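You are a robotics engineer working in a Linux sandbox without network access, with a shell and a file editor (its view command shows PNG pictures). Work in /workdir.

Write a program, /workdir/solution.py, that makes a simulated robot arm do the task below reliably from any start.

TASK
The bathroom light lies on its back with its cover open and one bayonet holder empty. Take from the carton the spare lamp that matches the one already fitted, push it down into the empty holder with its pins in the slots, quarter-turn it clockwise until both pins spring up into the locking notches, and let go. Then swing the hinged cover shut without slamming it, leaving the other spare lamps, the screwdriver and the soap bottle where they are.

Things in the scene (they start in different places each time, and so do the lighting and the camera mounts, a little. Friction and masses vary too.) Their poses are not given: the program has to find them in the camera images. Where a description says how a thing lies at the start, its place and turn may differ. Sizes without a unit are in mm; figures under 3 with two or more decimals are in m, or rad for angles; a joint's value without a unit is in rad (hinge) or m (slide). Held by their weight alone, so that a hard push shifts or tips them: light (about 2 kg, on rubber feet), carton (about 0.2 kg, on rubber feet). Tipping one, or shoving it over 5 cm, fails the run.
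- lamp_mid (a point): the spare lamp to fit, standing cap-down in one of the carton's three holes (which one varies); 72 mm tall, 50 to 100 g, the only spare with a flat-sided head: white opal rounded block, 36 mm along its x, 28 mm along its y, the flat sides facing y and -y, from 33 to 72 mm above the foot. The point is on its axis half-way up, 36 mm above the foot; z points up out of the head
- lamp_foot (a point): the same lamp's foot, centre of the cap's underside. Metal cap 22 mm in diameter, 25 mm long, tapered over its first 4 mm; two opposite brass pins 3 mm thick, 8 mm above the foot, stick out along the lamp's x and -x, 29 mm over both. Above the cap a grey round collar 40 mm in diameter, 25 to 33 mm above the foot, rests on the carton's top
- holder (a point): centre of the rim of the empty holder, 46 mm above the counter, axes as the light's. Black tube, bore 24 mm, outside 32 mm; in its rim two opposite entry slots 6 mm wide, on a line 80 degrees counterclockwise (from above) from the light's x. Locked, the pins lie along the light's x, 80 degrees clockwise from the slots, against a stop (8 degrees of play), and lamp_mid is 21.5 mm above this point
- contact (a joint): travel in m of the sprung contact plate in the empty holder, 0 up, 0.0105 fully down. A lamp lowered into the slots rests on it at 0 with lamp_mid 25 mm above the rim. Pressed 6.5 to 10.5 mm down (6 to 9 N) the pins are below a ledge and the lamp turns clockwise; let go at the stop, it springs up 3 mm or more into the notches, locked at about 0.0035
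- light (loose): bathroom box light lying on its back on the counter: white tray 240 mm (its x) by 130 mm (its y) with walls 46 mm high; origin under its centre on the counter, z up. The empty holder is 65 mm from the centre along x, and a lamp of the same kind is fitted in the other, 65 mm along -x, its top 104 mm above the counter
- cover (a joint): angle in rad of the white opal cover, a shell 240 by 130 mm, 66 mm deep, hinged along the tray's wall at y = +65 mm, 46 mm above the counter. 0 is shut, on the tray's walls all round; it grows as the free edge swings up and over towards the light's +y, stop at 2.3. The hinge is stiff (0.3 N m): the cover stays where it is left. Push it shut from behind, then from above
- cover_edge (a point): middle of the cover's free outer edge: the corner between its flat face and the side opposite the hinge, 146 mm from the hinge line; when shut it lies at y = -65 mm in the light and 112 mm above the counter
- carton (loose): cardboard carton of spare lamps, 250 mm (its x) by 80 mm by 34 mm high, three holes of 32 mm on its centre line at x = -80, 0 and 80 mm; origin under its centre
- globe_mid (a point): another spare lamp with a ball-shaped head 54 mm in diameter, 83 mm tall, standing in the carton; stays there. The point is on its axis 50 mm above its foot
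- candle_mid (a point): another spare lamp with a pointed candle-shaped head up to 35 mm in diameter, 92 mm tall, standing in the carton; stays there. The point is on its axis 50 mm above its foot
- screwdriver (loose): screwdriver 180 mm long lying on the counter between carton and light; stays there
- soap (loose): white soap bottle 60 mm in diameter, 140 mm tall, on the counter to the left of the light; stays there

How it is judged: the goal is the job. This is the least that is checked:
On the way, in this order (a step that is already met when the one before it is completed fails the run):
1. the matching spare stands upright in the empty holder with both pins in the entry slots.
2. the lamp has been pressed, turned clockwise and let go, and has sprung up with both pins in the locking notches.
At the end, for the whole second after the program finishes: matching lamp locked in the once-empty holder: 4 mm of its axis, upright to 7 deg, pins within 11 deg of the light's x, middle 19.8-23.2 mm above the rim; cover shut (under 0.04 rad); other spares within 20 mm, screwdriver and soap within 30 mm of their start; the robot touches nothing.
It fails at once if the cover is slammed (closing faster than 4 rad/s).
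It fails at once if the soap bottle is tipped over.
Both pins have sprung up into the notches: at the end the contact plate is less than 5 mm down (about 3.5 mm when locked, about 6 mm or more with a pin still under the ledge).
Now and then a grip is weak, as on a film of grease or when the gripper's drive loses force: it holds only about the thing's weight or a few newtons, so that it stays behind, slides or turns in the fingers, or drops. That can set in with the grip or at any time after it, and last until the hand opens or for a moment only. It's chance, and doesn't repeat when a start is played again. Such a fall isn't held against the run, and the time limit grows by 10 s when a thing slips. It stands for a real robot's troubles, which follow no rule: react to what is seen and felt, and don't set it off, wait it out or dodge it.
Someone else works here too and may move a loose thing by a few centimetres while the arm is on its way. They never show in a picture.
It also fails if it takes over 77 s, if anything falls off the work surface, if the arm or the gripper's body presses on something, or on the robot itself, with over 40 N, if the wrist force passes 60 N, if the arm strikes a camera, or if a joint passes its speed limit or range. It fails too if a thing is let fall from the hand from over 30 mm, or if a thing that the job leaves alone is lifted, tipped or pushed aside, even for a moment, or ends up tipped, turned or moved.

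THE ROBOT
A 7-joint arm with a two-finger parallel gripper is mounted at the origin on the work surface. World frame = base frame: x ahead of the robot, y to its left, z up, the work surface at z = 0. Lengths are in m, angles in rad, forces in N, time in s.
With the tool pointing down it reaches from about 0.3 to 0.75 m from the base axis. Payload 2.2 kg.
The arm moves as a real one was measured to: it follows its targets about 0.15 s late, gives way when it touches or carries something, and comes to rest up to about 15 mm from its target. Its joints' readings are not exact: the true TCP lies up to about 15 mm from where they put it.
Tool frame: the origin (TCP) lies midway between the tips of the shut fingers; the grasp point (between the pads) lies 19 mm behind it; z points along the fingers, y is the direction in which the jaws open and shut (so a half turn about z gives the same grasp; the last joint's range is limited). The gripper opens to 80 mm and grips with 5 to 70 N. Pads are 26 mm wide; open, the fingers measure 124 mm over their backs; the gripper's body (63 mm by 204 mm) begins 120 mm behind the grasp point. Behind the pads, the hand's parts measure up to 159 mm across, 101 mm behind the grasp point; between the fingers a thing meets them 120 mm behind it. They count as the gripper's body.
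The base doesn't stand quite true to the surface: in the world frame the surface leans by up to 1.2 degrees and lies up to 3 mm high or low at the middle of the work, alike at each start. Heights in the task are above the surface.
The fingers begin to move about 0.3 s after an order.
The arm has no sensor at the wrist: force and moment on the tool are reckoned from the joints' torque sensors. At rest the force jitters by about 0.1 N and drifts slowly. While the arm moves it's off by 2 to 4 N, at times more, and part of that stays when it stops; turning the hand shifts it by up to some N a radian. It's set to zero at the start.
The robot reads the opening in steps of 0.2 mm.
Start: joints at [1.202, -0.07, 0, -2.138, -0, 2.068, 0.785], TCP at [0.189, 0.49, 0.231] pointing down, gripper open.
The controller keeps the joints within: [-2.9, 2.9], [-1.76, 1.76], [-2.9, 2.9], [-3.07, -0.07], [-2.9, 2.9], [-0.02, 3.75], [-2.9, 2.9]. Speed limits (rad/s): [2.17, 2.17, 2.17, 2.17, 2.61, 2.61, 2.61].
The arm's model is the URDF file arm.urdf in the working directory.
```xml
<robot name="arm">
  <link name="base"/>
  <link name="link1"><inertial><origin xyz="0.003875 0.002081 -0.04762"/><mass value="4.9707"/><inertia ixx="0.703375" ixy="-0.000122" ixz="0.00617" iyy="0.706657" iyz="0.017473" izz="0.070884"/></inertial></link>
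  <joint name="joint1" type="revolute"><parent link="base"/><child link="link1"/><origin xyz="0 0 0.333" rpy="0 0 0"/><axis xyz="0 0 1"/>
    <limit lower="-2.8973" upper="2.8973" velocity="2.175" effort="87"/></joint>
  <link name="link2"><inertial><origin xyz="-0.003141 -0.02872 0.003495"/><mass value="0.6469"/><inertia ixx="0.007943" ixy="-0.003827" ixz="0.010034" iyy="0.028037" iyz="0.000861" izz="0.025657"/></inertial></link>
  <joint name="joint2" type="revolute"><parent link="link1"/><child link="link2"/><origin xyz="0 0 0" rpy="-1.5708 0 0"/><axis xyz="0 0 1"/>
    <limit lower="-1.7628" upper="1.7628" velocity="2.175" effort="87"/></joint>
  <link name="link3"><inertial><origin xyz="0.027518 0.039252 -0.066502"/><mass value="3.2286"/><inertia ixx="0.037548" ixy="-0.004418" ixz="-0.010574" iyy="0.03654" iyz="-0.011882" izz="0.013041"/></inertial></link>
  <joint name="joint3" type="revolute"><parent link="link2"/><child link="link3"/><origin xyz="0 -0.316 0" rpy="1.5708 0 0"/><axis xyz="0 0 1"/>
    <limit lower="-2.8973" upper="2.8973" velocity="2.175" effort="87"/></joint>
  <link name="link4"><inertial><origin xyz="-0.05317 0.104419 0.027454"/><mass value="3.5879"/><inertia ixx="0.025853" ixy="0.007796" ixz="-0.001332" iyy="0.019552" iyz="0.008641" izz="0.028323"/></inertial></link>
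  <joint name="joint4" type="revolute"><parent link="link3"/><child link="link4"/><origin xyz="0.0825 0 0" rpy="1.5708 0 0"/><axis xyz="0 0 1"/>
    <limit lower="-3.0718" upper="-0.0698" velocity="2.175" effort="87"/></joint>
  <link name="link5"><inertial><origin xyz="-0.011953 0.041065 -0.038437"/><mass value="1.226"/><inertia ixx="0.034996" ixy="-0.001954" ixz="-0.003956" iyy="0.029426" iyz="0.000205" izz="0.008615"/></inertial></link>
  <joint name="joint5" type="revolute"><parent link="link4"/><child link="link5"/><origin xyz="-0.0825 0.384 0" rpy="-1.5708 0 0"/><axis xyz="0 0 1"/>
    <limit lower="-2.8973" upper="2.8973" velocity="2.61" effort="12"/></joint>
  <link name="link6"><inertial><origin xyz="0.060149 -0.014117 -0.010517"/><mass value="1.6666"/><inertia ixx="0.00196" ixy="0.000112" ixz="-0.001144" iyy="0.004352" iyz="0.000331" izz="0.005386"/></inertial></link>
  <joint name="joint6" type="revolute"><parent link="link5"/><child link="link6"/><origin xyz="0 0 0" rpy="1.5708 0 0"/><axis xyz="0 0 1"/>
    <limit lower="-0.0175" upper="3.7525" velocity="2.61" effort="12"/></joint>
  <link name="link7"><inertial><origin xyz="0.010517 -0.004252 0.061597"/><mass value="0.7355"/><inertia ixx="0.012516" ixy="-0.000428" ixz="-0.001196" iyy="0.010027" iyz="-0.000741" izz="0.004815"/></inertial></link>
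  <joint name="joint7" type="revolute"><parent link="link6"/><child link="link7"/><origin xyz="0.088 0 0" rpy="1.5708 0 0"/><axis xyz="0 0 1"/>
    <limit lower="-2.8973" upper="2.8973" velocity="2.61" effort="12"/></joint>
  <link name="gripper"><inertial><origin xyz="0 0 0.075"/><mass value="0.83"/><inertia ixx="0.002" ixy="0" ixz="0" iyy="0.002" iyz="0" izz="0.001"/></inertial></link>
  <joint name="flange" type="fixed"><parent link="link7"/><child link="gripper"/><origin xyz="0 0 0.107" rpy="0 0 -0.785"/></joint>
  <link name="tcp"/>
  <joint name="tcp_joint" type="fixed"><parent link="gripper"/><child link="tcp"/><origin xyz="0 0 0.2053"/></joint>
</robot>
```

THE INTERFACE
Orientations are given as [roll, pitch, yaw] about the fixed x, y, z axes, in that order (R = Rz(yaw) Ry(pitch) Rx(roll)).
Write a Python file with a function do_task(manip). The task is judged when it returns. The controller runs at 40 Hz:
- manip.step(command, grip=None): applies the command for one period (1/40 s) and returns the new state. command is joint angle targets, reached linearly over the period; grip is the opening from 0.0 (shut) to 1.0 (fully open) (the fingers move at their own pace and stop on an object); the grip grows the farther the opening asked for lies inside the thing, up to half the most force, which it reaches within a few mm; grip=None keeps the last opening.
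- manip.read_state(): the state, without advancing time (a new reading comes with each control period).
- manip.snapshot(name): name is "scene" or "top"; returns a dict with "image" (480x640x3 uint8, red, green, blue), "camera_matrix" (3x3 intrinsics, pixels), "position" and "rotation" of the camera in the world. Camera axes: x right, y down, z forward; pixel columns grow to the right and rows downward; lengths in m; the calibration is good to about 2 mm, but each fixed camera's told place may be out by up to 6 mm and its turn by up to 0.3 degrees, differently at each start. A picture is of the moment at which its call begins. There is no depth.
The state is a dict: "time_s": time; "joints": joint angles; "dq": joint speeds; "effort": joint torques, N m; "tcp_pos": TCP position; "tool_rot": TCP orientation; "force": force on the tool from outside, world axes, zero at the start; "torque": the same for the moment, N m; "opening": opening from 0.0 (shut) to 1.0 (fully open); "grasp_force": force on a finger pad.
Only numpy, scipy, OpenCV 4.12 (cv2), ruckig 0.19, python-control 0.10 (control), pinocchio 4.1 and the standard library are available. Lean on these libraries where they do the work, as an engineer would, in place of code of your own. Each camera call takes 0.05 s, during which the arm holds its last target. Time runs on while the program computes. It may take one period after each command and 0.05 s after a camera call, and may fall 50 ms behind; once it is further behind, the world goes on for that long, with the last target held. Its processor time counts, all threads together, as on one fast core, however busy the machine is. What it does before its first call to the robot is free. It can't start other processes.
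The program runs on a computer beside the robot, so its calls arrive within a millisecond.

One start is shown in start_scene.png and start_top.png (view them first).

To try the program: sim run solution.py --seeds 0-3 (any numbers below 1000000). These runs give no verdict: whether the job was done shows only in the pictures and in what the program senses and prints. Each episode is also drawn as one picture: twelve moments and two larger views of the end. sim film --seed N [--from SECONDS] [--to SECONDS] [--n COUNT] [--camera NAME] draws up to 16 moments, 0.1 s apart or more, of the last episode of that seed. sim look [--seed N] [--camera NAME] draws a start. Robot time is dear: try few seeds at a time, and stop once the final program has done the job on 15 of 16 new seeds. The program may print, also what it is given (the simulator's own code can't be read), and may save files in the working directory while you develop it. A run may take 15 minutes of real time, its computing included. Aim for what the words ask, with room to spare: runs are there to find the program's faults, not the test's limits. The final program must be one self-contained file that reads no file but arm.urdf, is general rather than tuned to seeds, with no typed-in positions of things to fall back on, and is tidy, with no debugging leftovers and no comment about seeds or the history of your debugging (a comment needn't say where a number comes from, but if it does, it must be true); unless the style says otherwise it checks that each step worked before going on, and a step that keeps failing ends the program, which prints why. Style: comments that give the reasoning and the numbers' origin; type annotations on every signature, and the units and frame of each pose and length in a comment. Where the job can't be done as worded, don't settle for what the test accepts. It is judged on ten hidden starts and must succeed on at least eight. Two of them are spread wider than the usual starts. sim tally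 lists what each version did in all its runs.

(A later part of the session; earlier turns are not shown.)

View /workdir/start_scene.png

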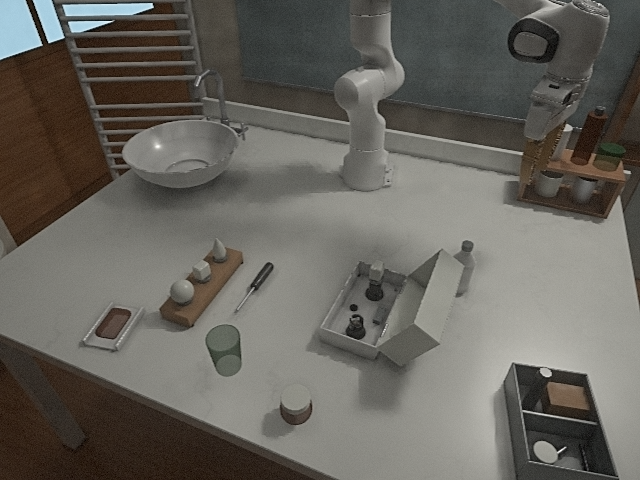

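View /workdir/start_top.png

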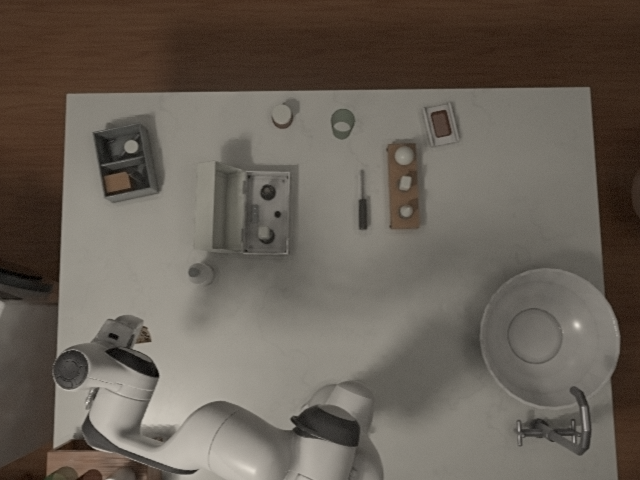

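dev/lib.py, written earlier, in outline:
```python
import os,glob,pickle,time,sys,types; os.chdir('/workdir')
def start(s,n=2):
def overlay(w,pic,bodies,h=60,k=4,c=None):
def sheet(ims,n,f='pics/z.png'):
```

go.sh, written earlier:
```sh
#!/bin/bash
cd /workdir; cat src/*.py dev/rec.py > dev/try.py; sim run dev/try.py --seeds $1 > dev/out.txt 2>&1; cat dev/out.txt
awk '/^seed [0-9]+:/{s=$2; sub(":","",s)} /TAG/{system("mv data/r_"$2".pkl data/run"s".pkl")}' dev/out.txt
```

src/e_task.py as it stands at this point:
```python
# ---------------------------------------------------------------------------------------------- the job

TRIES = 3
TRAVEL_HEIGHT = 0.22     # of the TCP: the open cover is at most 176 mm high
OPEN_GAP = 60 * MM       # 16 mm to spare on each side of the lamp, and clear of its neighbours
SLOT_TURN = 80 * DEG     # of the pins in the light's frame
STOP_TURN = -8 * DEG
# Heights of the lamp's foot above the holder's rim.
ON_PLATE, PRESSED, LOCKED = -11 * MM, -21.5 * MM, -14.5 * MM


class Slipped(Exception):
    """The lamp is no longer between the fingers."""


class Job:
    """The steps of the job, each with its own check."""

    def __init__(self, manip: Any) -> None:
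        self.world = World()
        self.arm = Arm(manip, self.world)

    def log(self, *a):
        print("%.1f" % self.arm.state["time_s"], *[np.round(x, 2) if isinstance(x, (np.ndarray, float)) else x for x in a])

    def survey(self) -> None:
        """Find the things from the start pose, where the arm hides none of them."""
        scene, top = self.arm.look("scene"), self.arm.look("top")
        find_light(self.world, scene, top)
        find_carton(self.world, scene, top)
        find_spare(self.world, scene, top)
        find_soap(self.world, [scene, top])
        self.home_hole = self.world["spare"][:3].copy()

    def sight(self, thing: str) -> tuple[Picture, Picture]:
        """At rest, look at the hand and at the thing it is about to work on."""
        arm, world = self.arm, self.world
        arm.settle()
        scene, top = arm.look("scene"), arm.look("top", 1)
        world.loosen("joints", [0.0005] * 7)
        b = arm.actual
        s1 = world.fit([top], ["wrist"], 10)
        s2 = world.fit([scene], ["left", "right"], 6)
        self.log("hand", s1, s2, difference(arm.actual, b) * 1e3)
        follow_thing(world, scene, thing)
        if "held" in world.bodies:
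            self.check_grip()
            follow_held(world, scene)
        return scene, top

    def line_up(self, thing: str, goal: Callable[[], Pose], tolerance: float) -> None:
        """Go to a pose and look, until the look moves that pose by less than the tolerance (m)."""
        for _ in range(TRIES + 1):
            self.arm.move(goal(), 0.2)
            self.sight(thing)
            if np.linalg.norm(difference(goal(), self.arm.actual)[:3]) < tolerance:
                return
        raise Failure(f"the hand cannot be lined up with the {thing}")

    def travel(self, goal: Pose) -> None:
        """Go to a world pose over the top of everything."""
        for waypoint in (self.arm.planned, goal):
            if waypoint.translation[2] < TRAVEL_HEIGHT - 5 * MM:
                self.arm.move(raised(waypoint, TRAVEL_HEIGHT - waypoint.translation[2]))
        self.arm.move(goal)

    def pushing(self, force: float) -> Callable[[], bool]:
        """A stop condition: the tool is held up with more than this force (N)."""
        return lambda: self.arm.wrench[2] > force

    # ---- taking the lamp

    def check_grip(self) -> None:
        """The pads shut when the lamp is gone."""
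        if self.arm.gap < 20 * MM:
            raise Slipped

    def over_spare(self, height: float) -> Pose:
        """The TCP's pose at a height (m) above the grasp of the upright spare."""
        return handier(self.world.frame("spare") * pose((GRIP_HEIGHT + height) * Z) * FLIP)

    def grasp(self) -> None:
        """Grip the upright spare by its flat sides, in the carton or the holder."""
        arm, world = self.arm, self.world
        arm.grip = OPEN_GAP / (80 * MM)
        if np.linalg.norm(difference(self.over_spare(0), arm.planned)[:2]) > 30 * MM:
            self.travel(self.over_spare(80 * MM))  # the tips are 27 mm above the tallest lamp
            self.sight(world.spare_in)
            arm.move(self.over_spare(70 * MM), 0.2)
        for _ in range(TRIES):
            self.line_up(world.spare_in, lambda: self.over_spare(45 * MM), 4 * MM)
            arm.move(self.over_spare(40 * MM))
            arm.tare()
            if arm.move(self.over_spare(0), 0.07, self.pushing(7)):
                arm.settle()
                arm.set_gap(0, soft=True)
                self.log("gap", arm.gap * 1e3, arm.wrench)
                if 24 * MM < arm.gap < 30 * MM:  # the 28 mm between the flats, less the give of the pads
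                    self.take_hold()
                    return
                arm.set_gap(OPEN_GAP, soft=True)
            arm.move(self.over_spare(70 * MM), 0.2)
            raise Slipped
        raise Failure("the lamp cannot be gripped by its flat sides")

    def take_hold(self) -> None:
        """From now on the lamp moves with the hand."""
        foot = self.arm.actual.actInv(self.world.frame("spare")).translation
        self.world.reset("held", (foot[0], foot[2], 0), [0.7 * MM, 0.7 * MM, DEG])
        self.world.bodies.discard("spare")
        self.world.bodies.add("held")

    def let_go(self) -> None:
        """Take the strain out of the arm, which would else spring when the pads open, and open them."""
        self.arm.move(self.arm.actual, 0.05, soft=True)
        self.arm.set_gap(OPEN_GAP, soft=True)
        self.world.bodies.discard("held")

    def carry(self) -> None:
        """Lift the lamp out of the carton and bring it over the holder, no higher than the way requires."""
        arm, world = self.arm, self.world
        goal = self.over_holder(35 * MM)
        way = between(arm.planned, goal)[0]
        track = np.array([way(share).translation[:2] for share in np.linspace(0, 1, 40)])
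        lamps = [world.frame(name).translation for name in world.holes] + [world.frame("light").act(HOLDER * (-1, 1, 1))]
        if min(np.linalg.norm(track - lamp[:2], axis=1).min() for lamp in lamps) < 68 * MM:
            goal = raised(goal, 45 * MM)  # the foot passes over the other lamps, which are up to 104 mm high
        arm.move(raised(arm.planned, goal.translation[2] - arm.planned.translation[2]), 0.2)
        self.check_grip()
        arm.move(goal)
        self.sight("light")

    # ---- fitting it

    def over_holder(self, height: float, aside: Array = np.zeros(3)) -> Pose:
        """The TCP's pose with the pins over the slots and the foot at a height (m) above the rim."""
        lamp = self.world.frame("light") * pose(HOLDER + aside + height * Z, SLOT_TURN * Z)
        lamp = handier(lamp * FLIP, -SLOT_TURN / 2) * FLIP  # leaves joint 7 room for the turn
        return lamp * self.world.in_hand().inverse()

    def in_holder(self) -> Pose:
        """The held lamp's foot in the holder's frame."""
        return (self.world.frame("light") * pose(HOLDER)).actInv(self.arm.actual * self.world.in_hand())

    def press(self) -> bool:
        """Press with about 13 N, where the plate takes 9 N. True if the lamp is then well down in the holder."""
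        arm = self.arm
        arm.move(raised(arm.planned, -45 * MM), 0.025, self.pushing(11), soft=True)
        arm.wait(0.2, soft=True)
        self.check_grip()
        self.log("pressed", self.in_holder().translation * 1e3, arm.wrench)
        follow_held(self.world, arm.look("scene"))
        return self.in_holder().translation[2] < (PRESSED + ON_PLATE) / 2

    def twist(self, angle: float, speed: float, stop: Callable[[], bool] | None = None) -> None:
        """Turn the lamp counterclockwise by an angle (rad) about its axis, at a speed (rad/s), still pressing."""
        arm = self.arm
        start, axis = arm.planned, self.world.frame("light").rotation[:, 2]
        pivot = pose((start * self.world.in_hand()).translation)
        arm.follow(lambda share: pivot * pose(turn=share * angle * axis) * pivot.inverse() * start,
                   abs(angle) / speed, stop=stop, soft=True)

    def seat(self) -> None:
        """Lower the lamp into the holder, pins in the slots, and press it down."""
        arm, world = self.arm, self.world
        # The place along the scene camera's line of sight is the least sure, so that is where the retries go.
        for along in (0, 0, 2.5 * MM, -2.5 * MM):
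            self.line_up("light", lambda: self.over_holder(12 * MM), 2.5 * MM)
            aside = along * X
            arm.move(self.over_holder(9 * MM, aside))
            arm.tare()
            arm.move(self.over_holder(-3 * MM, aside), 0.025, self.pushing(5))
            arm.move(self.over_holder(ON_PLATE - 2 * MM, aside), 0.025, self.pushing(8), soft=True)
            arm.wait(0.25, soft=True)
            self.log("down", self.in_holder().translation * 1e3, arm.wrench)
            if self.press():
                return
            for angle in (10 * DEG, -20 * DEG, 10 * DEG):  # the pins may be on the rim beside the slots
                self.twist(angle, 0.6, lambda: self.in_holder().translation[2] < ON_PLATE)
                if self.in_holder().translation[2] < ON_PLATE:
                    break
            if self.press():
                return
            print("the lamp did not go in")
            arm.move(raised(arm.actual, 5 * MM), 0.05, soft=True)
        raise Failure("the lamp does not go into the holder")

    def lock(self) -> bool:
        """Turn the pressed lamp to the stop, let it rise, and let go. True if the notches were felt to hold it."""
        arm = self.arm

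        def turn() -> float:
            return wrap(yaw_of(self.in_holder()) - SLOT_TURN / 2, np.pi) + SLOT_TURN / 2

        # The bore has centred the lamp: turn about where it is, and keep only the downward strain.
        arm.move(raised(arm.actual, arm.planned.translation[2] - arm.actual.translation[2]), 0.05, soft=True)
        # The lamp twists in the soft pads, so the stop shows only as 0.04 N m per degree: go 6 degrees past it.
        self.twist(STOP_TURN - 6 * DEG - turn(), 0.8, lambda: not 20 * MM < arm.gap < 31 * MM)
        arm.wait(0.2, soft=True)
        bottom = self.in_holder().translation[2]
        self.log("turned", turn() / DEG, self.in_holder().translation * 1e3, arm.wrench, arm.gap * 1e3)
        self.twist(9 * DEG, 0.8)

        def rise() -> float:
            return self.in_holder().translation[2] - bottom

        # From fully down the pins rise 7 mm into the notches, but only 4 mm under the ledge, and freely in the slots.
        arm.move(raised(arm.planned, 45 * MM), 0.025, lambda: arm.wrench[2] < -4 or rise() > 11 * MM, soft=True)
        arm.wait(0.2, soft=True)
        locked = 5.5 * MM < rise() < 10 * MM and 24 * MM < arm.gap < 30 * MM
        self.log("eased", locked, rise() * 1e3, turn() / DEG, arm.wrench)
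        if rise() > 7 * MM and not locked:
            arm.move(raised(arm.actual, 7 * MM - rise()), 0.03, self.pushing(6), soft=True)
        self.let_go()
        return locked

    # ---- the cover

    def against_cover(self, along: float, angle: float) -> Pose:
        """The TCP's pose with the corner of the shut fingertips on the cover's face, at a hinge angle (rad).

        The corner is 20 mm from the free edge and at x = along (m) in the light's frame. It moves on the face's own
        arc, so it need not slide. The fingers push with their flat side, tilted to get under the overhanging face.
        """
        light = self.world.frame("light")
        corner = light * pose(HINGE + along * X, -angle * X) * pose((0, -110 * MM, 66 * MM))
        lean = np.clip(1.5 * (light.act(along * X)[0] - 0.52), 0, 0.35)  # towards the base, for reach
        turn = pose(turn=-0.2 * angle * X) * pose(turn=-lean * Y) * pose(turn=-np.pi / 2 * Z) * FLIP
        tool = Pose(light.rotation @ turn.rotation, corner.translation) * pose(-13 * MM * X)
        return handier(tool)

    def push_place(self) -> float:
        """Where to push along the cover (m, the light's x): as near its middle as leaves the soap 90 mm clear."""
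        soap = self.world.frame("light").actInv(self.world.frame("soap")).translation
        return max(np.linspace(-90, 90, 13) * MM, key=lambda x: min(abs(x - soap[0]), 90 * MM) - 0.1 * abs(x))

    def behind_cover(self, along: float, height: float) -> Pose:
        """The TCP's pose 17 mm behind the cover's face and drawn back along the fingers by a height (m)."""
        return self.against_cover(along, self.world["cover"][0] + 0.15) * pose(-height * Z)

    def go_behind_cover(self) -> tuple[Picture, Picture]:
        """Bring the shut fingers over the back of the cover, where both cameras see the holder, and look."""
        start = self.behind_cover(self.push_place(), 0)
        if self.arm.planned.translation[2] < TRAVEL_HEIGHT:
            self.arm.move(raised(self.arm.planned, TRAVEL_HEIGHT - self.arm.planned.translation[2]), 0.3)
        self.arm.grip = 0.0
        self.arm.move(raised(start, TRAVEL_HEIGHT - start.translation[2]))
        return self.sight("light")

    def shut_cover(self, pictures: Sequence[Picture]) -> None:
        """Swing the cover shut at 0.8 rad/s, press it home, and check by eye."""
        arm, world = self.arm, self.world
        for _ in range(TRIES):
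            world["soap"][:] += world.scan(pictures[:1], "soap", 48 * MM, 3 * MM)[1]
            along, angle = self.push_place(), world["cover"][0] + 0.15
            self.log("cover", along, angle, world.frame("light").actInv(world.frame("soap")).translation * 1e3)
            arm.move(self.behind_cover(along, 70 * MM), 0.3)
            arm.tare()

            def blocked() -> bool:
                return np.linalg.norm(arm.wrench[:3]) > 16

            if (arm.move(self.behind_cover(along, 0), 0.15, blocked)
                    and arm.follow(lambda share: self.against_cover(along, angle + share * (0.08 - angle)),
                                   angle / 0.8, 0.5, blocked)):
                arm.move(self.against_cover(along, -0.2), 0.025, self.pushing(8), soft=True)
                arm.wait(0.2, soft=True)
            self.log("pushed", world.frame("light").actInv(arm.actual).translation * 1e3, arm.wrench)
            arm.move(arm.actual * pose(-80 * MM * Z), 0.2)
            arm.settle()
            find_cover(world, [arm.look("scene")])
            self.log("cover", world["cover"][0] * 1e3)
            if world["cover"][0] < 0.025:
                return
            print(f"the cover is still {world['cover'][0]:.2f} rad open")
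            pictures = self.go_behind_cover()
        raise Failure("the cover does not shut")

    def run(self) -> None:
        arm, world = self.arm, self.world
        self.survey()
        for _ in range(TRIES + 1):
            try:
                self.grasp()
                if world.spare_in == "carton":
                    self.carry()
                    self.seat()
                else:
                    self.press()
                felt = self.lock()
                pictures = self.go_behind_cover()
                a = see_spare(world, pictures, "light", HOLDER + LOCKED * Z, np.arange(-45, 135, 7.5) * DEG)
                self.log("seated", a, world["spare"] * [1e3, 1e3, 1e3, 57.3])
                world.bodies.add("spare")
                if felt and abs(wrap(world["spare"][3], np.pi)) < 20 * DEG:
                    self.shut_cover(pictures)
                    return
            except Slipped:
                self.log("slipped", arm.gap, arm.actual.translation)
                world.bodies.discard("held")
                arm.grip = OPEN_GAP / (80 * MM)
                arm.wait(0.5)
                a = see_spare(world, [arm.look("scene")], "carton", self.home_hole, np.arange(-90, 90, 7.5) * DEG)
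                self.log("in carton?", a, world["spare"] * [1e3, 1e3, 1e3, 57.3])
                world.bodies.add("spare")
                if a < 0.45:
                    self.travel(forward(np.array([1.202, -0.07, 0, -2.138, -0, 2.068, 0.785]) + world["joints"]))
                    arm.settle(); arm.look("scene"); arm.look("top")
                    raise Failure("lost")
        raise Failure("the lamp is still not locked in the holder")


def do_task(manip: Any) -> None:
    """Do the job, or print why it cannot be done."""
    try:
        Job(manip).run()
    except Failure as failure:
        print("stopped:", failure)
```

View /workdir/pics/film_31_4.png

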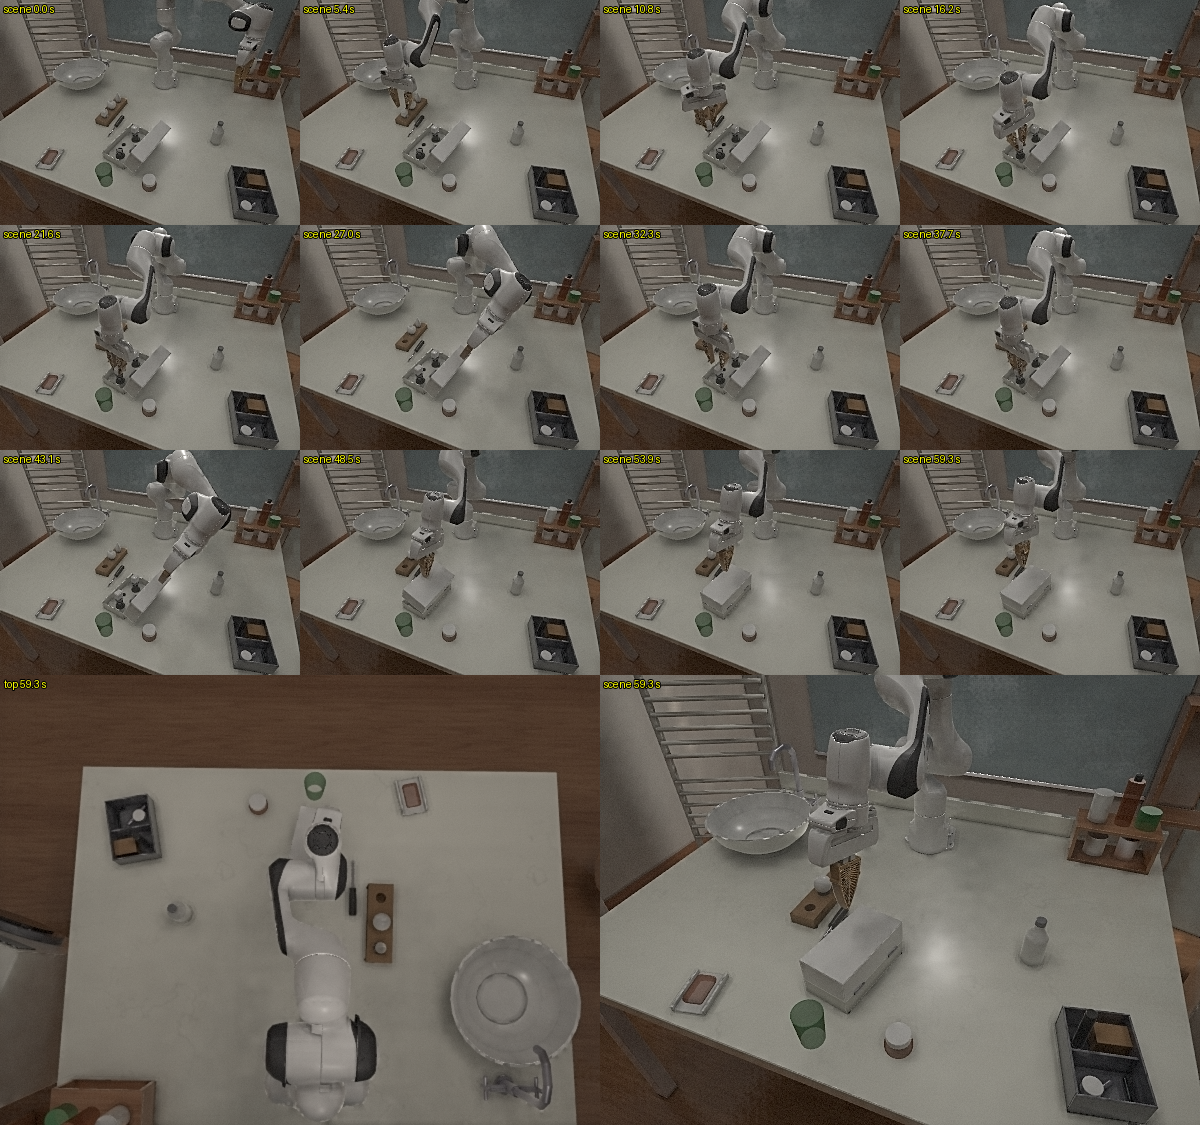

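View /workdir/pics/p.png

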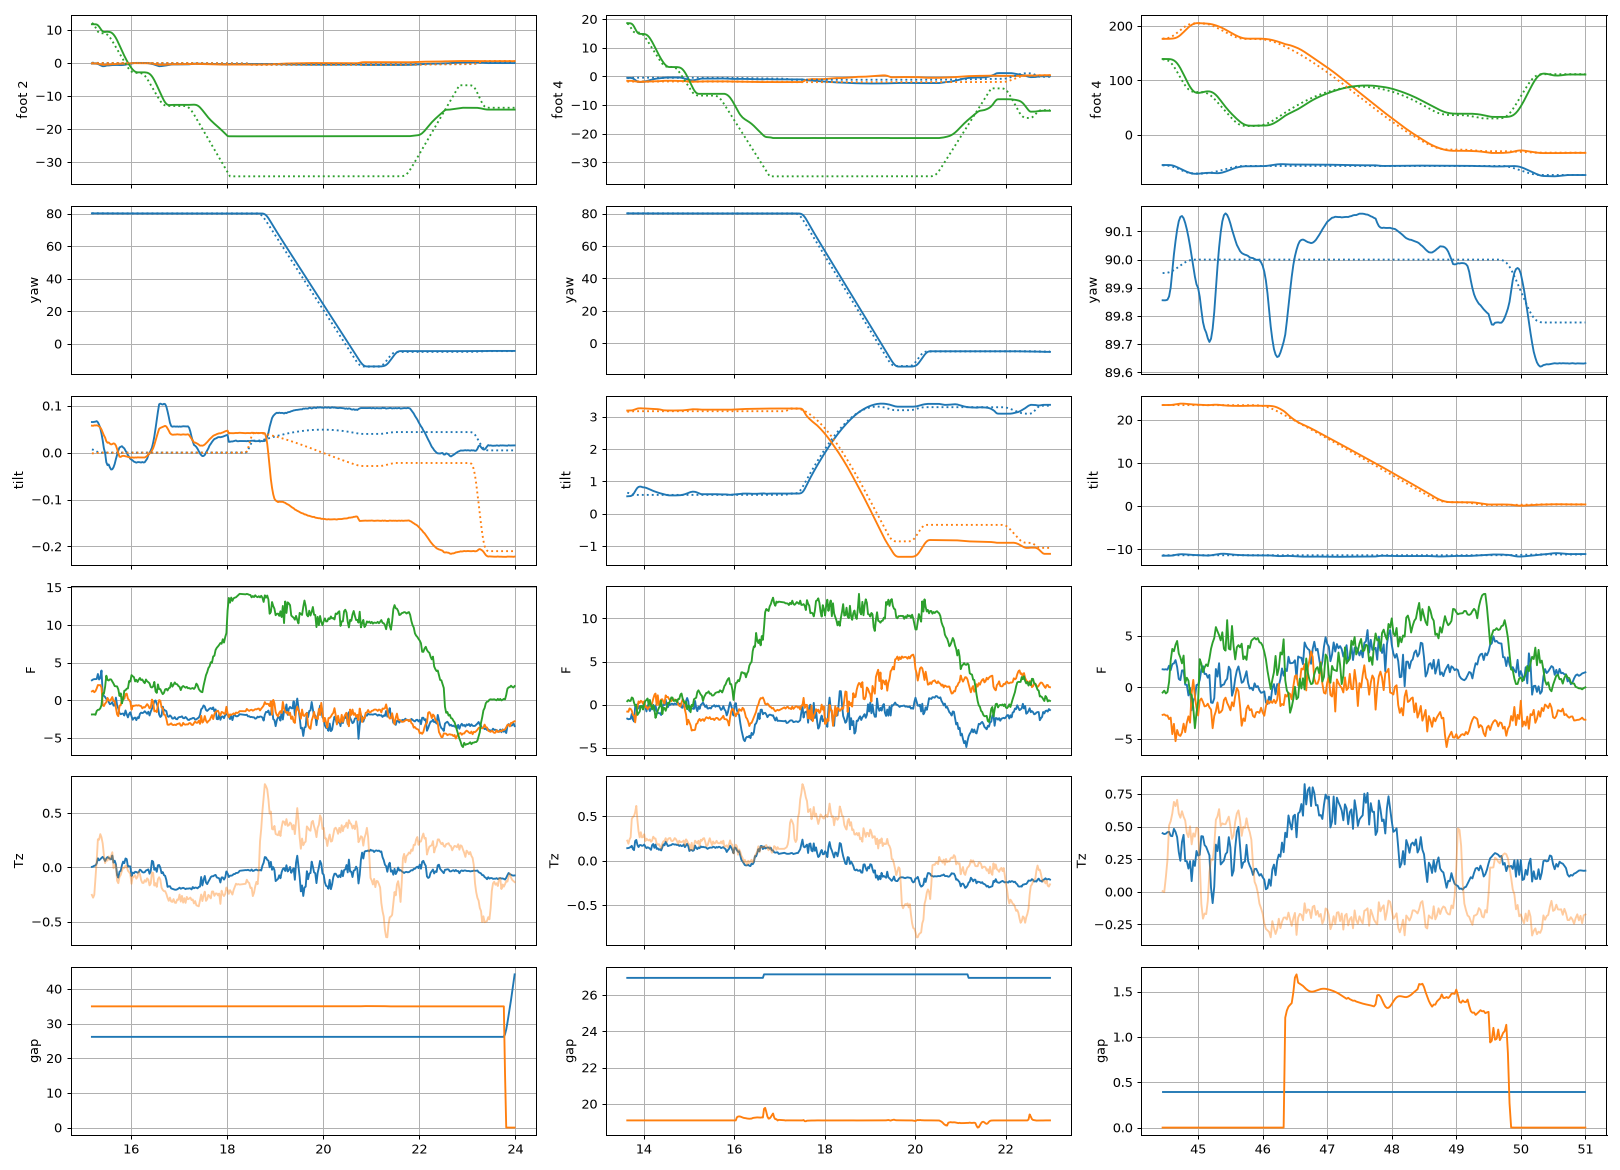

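```bash
cd /workdir; python3 - <<'E'
s=open('src/e_task.py').read()
s=s.replace('''                arm.move(self.against_cover(along, -0.2), 0.025, self.pushing(8), soft=True)''','''                arm.tare()  # the hinge's drag and the drift of the reading are both in the zero now
                arm.move(self.against_cover(along, -0.3), 0.03, self.pushing(6), soft=True)''')
s=s.replace('''        follow_held(self.world, arm.look("scene"))
        return self.in_holder().translation[2] < (PRESSED + ON_PLATE) / 2
''','''        # In a weak grip the fingers slide down until the collar stops them. If that could explain the depth, look.
        if self.in_holder().translation[2] + self.world["held"][1] - 33 * MM < ON_PLATE:
            return True
        follow_held(self.world, arm.look("scene"))
        return self.in_holder().translation[2] < (PRESSED + ON_PLATE) / 2
''')
open('src/e_task.py','w').write(s)
s=open('dev/rec.py').read()
s=s.replace("        tag=","""        g=[(x[0]['time_s'],x[0]['grasp_force'],x[0]['opening']*80) for x in _LOG['steps']]; last=0; o=[]
        for i in range(4,len(g)):
            if abs(g[i][1]-g[i-4][1])<.5 and abs(g[i][1]-last)>3: last=g[i][1]; o.append('%.1f:%.0fN/%.1f'%g[i-4])
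        print('GRIP',*o)
        tag=""",1)
open('dev/rec.py','w').write(s)
E
cat > dev/brief.sh <<'E'
grep -vE " hand |^ +held|TAG|drawn|printed" /workdir/dev/out.txt | sed 's/peaks (forces[^)]*)//'
E
python3 - <<'E'
import sys; sys.path.insert(0,'/workdir/dev')
from lib import *
st,_=run(4); print([(round(x[0]['time_s'],2),round(x[0]['grasp_force'],1)) for x in st if 8.5<x[0]['time_s']<14][::6])
E
dev/go.sh 5-12 >/dev/null; sh dev/brief.sh
```

```text
[(8.53, 0.0), (8.68, 0.0), (8.82, 0.0), (8.97, 0.0), (9.12, 35.0), (9.28, 35.0), (9.43, 35.0), (9.57, 35.0), (9.72, 35.0), (9.88, 35.0), (10.03, 35.0), (10.18, 19.2), (10.32, 19.1), (10.47, 19.1), (10.62, 19.1), (10.78, 19.1), (10.93, 19.1), (11.07, 19.1), (11.22, 19.1), (11.38, 19.1), (11.53, 19.1), (11.68, 19.1), (11.82, 19.1), (11.97, 19.1), (12.43, 19.1), (12.58, 19.1), (12.73, 19.1), (12.88, 19.1), (13.03, 19.1), (13.18, 19.1), (13.66, 19.1), (13.81, 19.1), (13.96, 19.1)]
seed 5: ran (27.58 s, 0.96 s of it while the program computed)
  : {'wrist_N': 15.79, 'joint_speed': 1.0}
    9.0 gap 25.97 [-3.17  0.89 -0.89  0.14  0.98  0.63]
    16.7 down [ -0.26  -0.54 -12.84] [ 1.9  -0.29 -0.11  0.1  -0.93  0.14]
    18.1 pressed [ -0.44  -0.66 -23.07] [-0.07  0.85 13.02  0.51 -0.56 -0.15]
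    20.9 turned -14.19 [ -1.13   1.3  -22.97] [ 2.49 -1.71 14.54 -0.02 -1.05 -0.64] 26.16
    23.0 eased True 8.96 -4.84 [ 2.04 -0.42 -6.23 -0.05 -0.95 -0.76]
    stopped: the point [0.698 0.172 0.22 ] is out of reach
    GRIP 8.9:35N/26.2 23.8:0N/28.3
seed 6: ran (35.36 s, 1.18 s of it while the program computed)
  : {'wrist_N': 13.16, 'joint_speed': 0.34}
    9.5 gap 25.97 [-0.56 -0.61  0.36 -0.2   0.14 -0.07]
    the lamp has slid 4 mm in the fingers
    16.0 down [  0.16  -0.21 -11.48] [-0.38  2.89  3.26  0.46  0.04  0.25]
    17.1 pressed [  0.11  -0.19 -19.66] [-2.38 -0.29 13.38  0.06  0.6  -0.21]
    19.9 turned -14.01 [  0.63   0.94 -19.65] [ 1.48 -5.91 12.44 -0.85 -0.11  1.3 ] 26.16
    21.8 eased True 8.64 -4.61 [ 2.01 -4.52 -5.92 -0.67 -0.24  0.77]
    26.4 seated 0.76 [ 6.423e+01 -6.000e-02  3.180e+01 -3.850e+00]
    26.4 cover -0.09 2.36 [  8.02 298.8   -0.  ]
    32.2 pushed [-89.63 -32.95 111.98] [-4.23  0.63 10.16  0.24  1.18 -0.07]
    33.9 cover 8.52
    GRIP 9.4:35N/26.2 22.5:0N/28.3 32.0:7N/0.4 32.5:0N/0.4
seed 7: ran (36.2 s, 1.3 s of it while the program computed)
  : {'wrist_N': 14.82, 'joint_speed': 0.37}
    9.3 gap 25.97 [-1.06 -0.48 -1.92 -0.12  0.25 -0.  ]
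    15.8 down [  0.73   0.19 -12.16] [-2.21 -0.56  3.03  0.15  0.28  0.17]
    17.0 pressed [  0.54   0.17 -21.39] [-1.15 -0.45 12.28  0.06  0.21  0.06]
    19.7 turned -14.06 [  0.62   0.07 -21.31] [-2.31 -4.26 10.47 -0.76  0.53  0.11] 26.16
    21.8 eased True 8.82 -4.59 [-2.53 -3.46 -6.35 -0.37  0.36 -0.07]
    27.0 seated 0.59 [63.64  0.3  30.7  -1.51]
    27.0 cover 0.0 2.37 [-125.68  245.99   -0.  ]
    33.1 pushed [ -0.87 -33.74 111.51] [-2.57  1.42  5.61  0.23  0.73 -0.02]
    34.8 cover 10.11
    GRIP 9.2:35N/26.0 22.6:0N/28.3 32.7:5N/0.4 33.3:0N/0.4
seed 8: ran (38.28 s, 1.33 s of it while the program computed)
  : {'wrist_N': 11.67, 'joint_speed': 0.34}; upsets: ['light was moved 16 mm at 11.9 s']
    9.9 gap 26.36 [ 0.78  2.65 -0.98 -0.03 -0.11 -0.19]
    the light has moved by 16 mm
    the lamp has slid 3 mm in the fingers
    18.2 down [ -0.35  -0.57 -12.96] [-0.25 -0.48  2.49 -0.08  0.14  0.03]
    19.5 pressed [ -0.2   -0.83 -22.83] [-3.34  0.56 13.59  0.26  0.62 -0.09]
    22.2 turned -14.32 [ -0.9    0.85 -22.82] [-3.05  4.44  9.64  0.71 -0.36 -0.15] 26.16
    24.1 eased True 8.26 -4.69 [-5.31  2.8  -5.78  0.25  0.4  -0.28]
    29.3 seated 0.69 [63.77 -0.46 30.36 -5.34]
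    29.3 cover 0.02 2.33 [-81.75 253.67  -0.  ]
    35.1 pushed [ 14.67 -33.11 112.92] [-1.29  1.16  8.21  0.28  0.75  0.15]
    36.8 cover 14.31
    GRIP 9.8:35N/26.4 24.9:0N/28.5 34.9:5N/0.4 35.4:0N/0.4
seed 9: ran (37.21 s, 1.23 s of it while the program computed)
  : {'wrist_N': 11.6, 'joint_speed': 0.37}; upsets: ['light was moved 22 mm at 12.0 s']
    9.5 gap 26.16 [ 0.11  0.2  -0.42 -0.04  0.02 -0.02]
    the light has moved by 22 mm
    the lamp has slid 5 mm in the fingers
    17.3 down [  0.44  -0.13 -11.13] [-0.87 -1.29  2.45  0.24  0.03  0.08]
    18.4 pressed [  0.34  -0.08 -19.62] [-2.35  0.17 12.87  0.13  0.34 -0.07]
    21.2 turned -13.89 [  2.04  -0.18 -19.63] [-2.69 -5.01 11.67 -0.21 -0.02  0.59] 26.16
    23.1 eased True 8.7 -4.43 [-2.81 -3.7  -6.06 -0.14 -0.11  0.36]
    28.2 seated 0.69 [65.12  1.1  31.81 -3.03]
    28.2 cover 0.0 2.3 [-133.63  320.8    -0.  ]
    34.0 pushed [ 9.000e-02 -3.275e+01  1.130e+02] [-5.03  2.54  7.3   0.45  0.51 -0.12]
    35.7 cover 7.65
    GRIP 9.4:35N/26.2 23.9:0N/28.5 33.8:5N/0.4 34.3:0N/0.4
seed 10: ran (37.15 s, 1.18 s of it while the program computed)
  : {'wrist_N': 11.95, 'joint_speed': 0.41}
    10.1 gap 25.97 [ 0.09 -0.25  1.03 -0.11  0.23  0.04]
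    16.9 down [ -0.34  -0.41 -12.29] [ 0.14 -2.44  3.62 -0.04 -0.02 -0.13]
    18.1 pressed [ -0.49  -0.6  -21.62] [-0.6  -2.33 12.28  0.21  0.3  -0.14]
    20.9 turned -14.14 [ -0.64   0.84 -21.54] [ 1.73 -0.95 11.78  0.25 -0.25  0.19] 25.97
    22.9 eased True 8.81 -4.77 [ 1.49 -0.97 -6.36  0.07  0.24 -0.03]
    28.1 seated 0.54 [64.17  0.09 30.13 -1.12]
    28.1 cover 0.0 2.34 [-224.4   315.95   -0.  ]
    34.0 pushed [ -0.75 -33.28 112.72] [-1.47  0.63  8.22  0.22  0.75  0.22]
    35.7 cover 13.37
    GRIP 10.0:35N/26.0 23.8:0N/28.3 33.9:5N/0.4 34.3:0N/0.4
seed 11: ran (37.49 s, 1.39 s of it while the program computed)
  : {'wrist_N': 12.8, 'joint_speed': 0.38}
    9.6 gap 25.97 [-1.27 -1.76 -1.1   0.1   0.06 -0.12]
    the lamp has slid 3 mm in the fingers
    17.8 down [  0.22  -1.21 -10.69] [-0.71 -0.9   0.31  0.15  0.16  0.02]
    18.9 pressed [  0.06  -0.59 -19.42] [-0.57  0.65 12.41  0.37  0.13  0.02]
    21.7 turned -14.3 [  0.54   0.62 -19.43] [-0.91  1.62  9.91  0.37 -0.52  0.1 ] 25.97
    23.6 eased True 7.38 -4.69 [-0.75  0.31 -5.8   0.22  0.33  0.01]
    28.7 seated 0.74 [ 6.585e+01 -6.000e-02  3.035e+01 -1.550e+00]
    28.7 cover 0.0 2.2 [-237.11  256.75    0.  ]
    34.4 pushed [ -0.78 -33.61 112.06] [-5.6   1.95  7.2   0.24  0.79  0.13]
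    36.1 cover 1.01
    GRIP 9.5:35N/26.0 24.3:0N/28.3 34.1:5N/0.4 34.6:0N/0.4
seed 12: ran (35.03 s, 1.12 s of it while the program computed)
  : {'wrist_N': 12.99, 'joint_speed': 0.36}
    9.5 gap 26.16 [-2.01 -0.72  0.32  0.36 -0.45  0.34]
    16.0 down [  0.41   0.16 -12.04] [-1.55  1.68  3.04  0.71 -0.    0.15]
    17.1 pressed [  0.23   0.18 -21.08] [-0.89 -0.13 14.26  1.05  0.83  0.16]
    19.9 turned -13.58 [  0.64  -0.06 -21.  ] [ 0.8  -0.82 10.85 -0.05 -0.11  0.84] 25.97
    21.7 eased True 8.46 -4.33 [ 0.71 -1.33 -6.47  0.01  0.33  0.39]
    26.2 seated 0.72 [63.94 -0.73 31.34 -6.02]
    26.2 cover 0.08 2.21 [-18.4  351.31  -0.  ]
    31.9 pushed [ 74.47 -33.55 111.73] [-2.03 -0.63  8.37  1.11  1.02  0.38]
    33.6 cover 6.44
    GRIP 9.5:35N/26.2 22.4:0N/28.5 31.7:5N/0.4 32.1:0N/0.4
8 run
```

```bash
cd /workdir; cat > dev/t6.py <<'E'
from lib import *
st,P=run(5)
for x in st[::40]+st[-30::3]: print(round(x[0]['time_s'],1),x[1],x[0]['tcp_pos'],abs(x[0]['dq']).max().round(2))
print(P[-1][1]['light'],P[-1][1]['soap'])
ims=[]
for s in (6,8,9,11,4,3):
    _,P=run(s)
    Q=[i for i,(p,w) in enumerate(P) if p.camera=='scene' and 'held' in w.bodies][:2]
    w0=P[Q[0]][1]
    for i in Q:
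        p=P[i][0]; w=P[i+2][1]; h=w['held'].copy(); w['held'][:]=w0['held']; w.bodies=w0.bodies
        c=p.project(w.view('held',p).act(np.array([0,0,.03]))[None])[0]
        ims.append(overlay(w,p,['held'],h=22,k=7,c=c)); w['held'][:]=h; ims.append(overlay(w,p,['held'],h=22,k=7,c=c))
sheet(ims,6)
E
python3 dev/t6.py; grep -E "^seed.*ran|held" dev/out.txt | cut -c1-100
```

View /workdir/pics/z.png

```text
0.7 [ 1.2  -0.07  0.   -2.14  0.    2.07  0.78] [0.19 0.49 0.23] 0.0
1.7 [ 0.55 -0.19 -0.01 -2.28 -0.01  2.1   0.85] [0.41 0.27 0.23] 0.87
2.7 [-0.29 -0.34 -0.03 -2.44 -0.02  2.12  0.95] [ 0.43 -0.12  0.23] 0.84
3.7 [-0.45 -0.23 -0.03 -2.6  -0.02  2.39  0.97] [ 0.38 -0.2   0.13] 0.26
4.9 [-0.45 -0.2  -0.03 -2.61 -0.02  2.42  0.96] [ 0.38 -0.2   0.12] 0.08
5.9 [-0.45 -0.15 -0.03 -2.63 -0.02  2.5   0.96] [ 0.38 -0.2   0.1 ] 0.01
7.1 [-0.45 -0.06 -0.03 -2.64 -0.02  2.6   0.95] [ 0.38 -0.2   0.06] 0.21
8.1 [-0.45 -0.03 -0.03 -2.65 -0.01  2.63  0.95] [ 0.38 -0.2   0.05] 0.0
9.1 [-0.45 -0.04 -0.03 -2.64 -0.01  2.63  0.95] [ 0.38 -0.2   0.05] 0.02
10.1 [-0.45 -0.29 -0.03 -2.55 -0.03  2.27  0.96] [ 0.38 -0.2   0.17] 0.02
11.1 [-0.1   0.23 -0.03 -1.91 -0.01  2.17  0.07] [ 0.59 -0.09  0.17] 1.0
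12.1 [ 0.1   0.57 -0.02 -1.4  -0.01  1.99 -0.45] [0.72 0.05 0.17] 0.01
13.4 [ 0.1   0.62 -0.02 -1.46 -0.01  2.1  -0.45] [0.72 0.05 0.13] 0.47
14.4 [ 0.1   0.63 -0.02 -1.47 -0.01  2.13 -0.45] [0.72 0.06 0.11] 0.0
15.7 [ 0.1   0.65 -0.02 -1.48 -0.01  2.16 -0.44] [0.72 0.05 0.09] 0.0
16.7 [ 0.1   0.66 -0.02 -1.49 -0.01  2.18 -0.44] [0.72 0.05 0.08] 0.0
17.7 [ 0.1   0.7  -0.02 -1.49 -0.01  2.22 -0.45] [0.72 0.05 0.07] 0.0
18.7 [ 0.1   0.7  -0.02 -1.49 -0.01  2.22 -0.25] [0.72 0.06 0.07] 0.85
19.7 [ 0.1   0.71 -0.03 -1.49  0.    2.22  0.55] [0.72 0.06 0.07] 0.79
20.7 [ 0.11  0.7  -0.04 -1.49  0.01  2.22  1.19] [0.72 0.06 0.07] 0.0
21.7 [ 0.11  0.7  -0.03 -1.49  0.01  2.21  1.03] [0.72 0.06 0.07] 0.01
22.7 [ 0.11  0.66 -0.03 -1.48  0.    2.17  1.03] [0.72 0.06 0.08] 0.01
23.7 [ 0.11  0.67 -0.03 -1.48  0.02  2.17  1.02] [0.72 0.06 0.08] 0.0
24.7 [ 0.11  0.59 -0.03 -1.43  0.01  2.04  1.03] [0.72 0.06 0.13] 0.65
25.7 [ 0.17  0.68 -0.03 -1.05 -0.03  1.67  0.79] [0.72 0.09 0.23] 0.95
25.5 [ 0.12  0.58 -0.03 -1.23  0.    1.81  0.96] [0.72 0.06 0.23] 0.4
25.6 [ 0.13  0.61 -0.03 -1.18 -0.01  1.77  0.91] [0.72 0.07 0.23] 0.68
25.7 [ 0.15  0.65 -0.03 -1.12 -0.02  1.72  0.85] [0.72 0.08 0.23] 0.83
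25.7 [ 0.17  0.68 -0.03 -1.05 -0.03  1.67  0.79] [0.72 0.09 0.23] 0.95
25.8 [ 0.19  0.72 -0.03 -0.98 -0.05  1.62  0.73] [0.72 0.1  0.23] 0.97
25.9 [ 0.21  0.77 -0.03 -0.91 -0.06  1.57  0.67] [0.72 0.1  0.23] 0.98
26.0 [ 0.23  0.81 -0.03 -0.84 -0.08  1.52  0.61] [0.71 0.11 0.23] 0.99
26.0 [ 0.26  0.85 -0.03 -0.76 -0.11  1.47  0.55] [0.71 0.12 0.23] 1.01
26.1 [ 0.28  0.9  -0.03 -0.68 -0.13  1.43  0.48] [0.71 0.14 0.23] 1.04
26.2 [ 0.31  0.95 -0.03 -0.59 -0.16  1.38  0.42] [0.71 0.15 0.23] 1.01
[ 0.65  0.07 -0.11] [0.5  0.36]
seed 5: ran (27.58 s, 0.96 s of it while the program computed)
       held 0.57638675179832 0.6562328755860416 [-0.1 -0.8 -1.1]
       held 0.5281684611469956 0.5936871747370694 [-0.3 -2.1 -1.8]
seed 6: ran (35.36 s, 1.18 s of it while the program computed)
       held 0.3258020967131976 0.614971336664537 [ 1.3 -3.3 -0.3]
       held 0.5107399624188985 0.4694979955652779 [-2.2 -0.9 -4.7]
seed 7: ran (36.2 s, 1.3 s of it while the program computed)
       held 0.5757022084247118 0.6563023364733295 [ 0.  -1.1  1.2]
       held 0.5418825956710905 0.6082311803692417 [-0.5 -0.7  0.4]
seed 8: ran (38.28 s, 1.33 s of it while the program computed)
       held 0.373190266230323 0.624813245236326 [ 2.   0.1 -0.4]
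       held 0.34708660845710376 0.4810088199543993 [-0.4  2.5 -2.2]
       held 0.4807089244430919 0.5568182915822786 [ 0.5 -1.5  0.2]
seed 9: ran (37.21 s, 1.23 s of it while the program computed)
       held 0.17356084462063742 0.6627766031642893 [ 2.1 -4.2 -0.4]
       held 0.5879123735426324 0.576110686228564 [-0.5 -0.1 -0.8]
seed 10: ran (37.15 s, 1.18 s of it while the program computed)
       held 0.5880591814950967 0.6028413131776647 [-0.8  0.7 -1. ]
       held 0.46383871884821665 0.48469296098072007 [0.9 0.1 0. ]
seed 11: ran (37.49 s, 1.39 s of it while the program computed)
       held 0.5723040776977544 0.5975028117117435 [-0.5 -0.2 -2. ]
       held 0.3901280379175259 0.5651448204637678 [-0.3 -2.5 -5.2]
       held 0.5791836649909217 0.29818226296238165 [ 1.8  2.1 -0.3]
seed 12: ran (35.03 s, 1.12 s of it while the program computed)
       held 0.4934865105530513 0.5933954473484039 [-3.1  0.6 -2.2]
       held 0.39804603549443757 0.48828294461639155 [-0.3  7.7  0.2]
```

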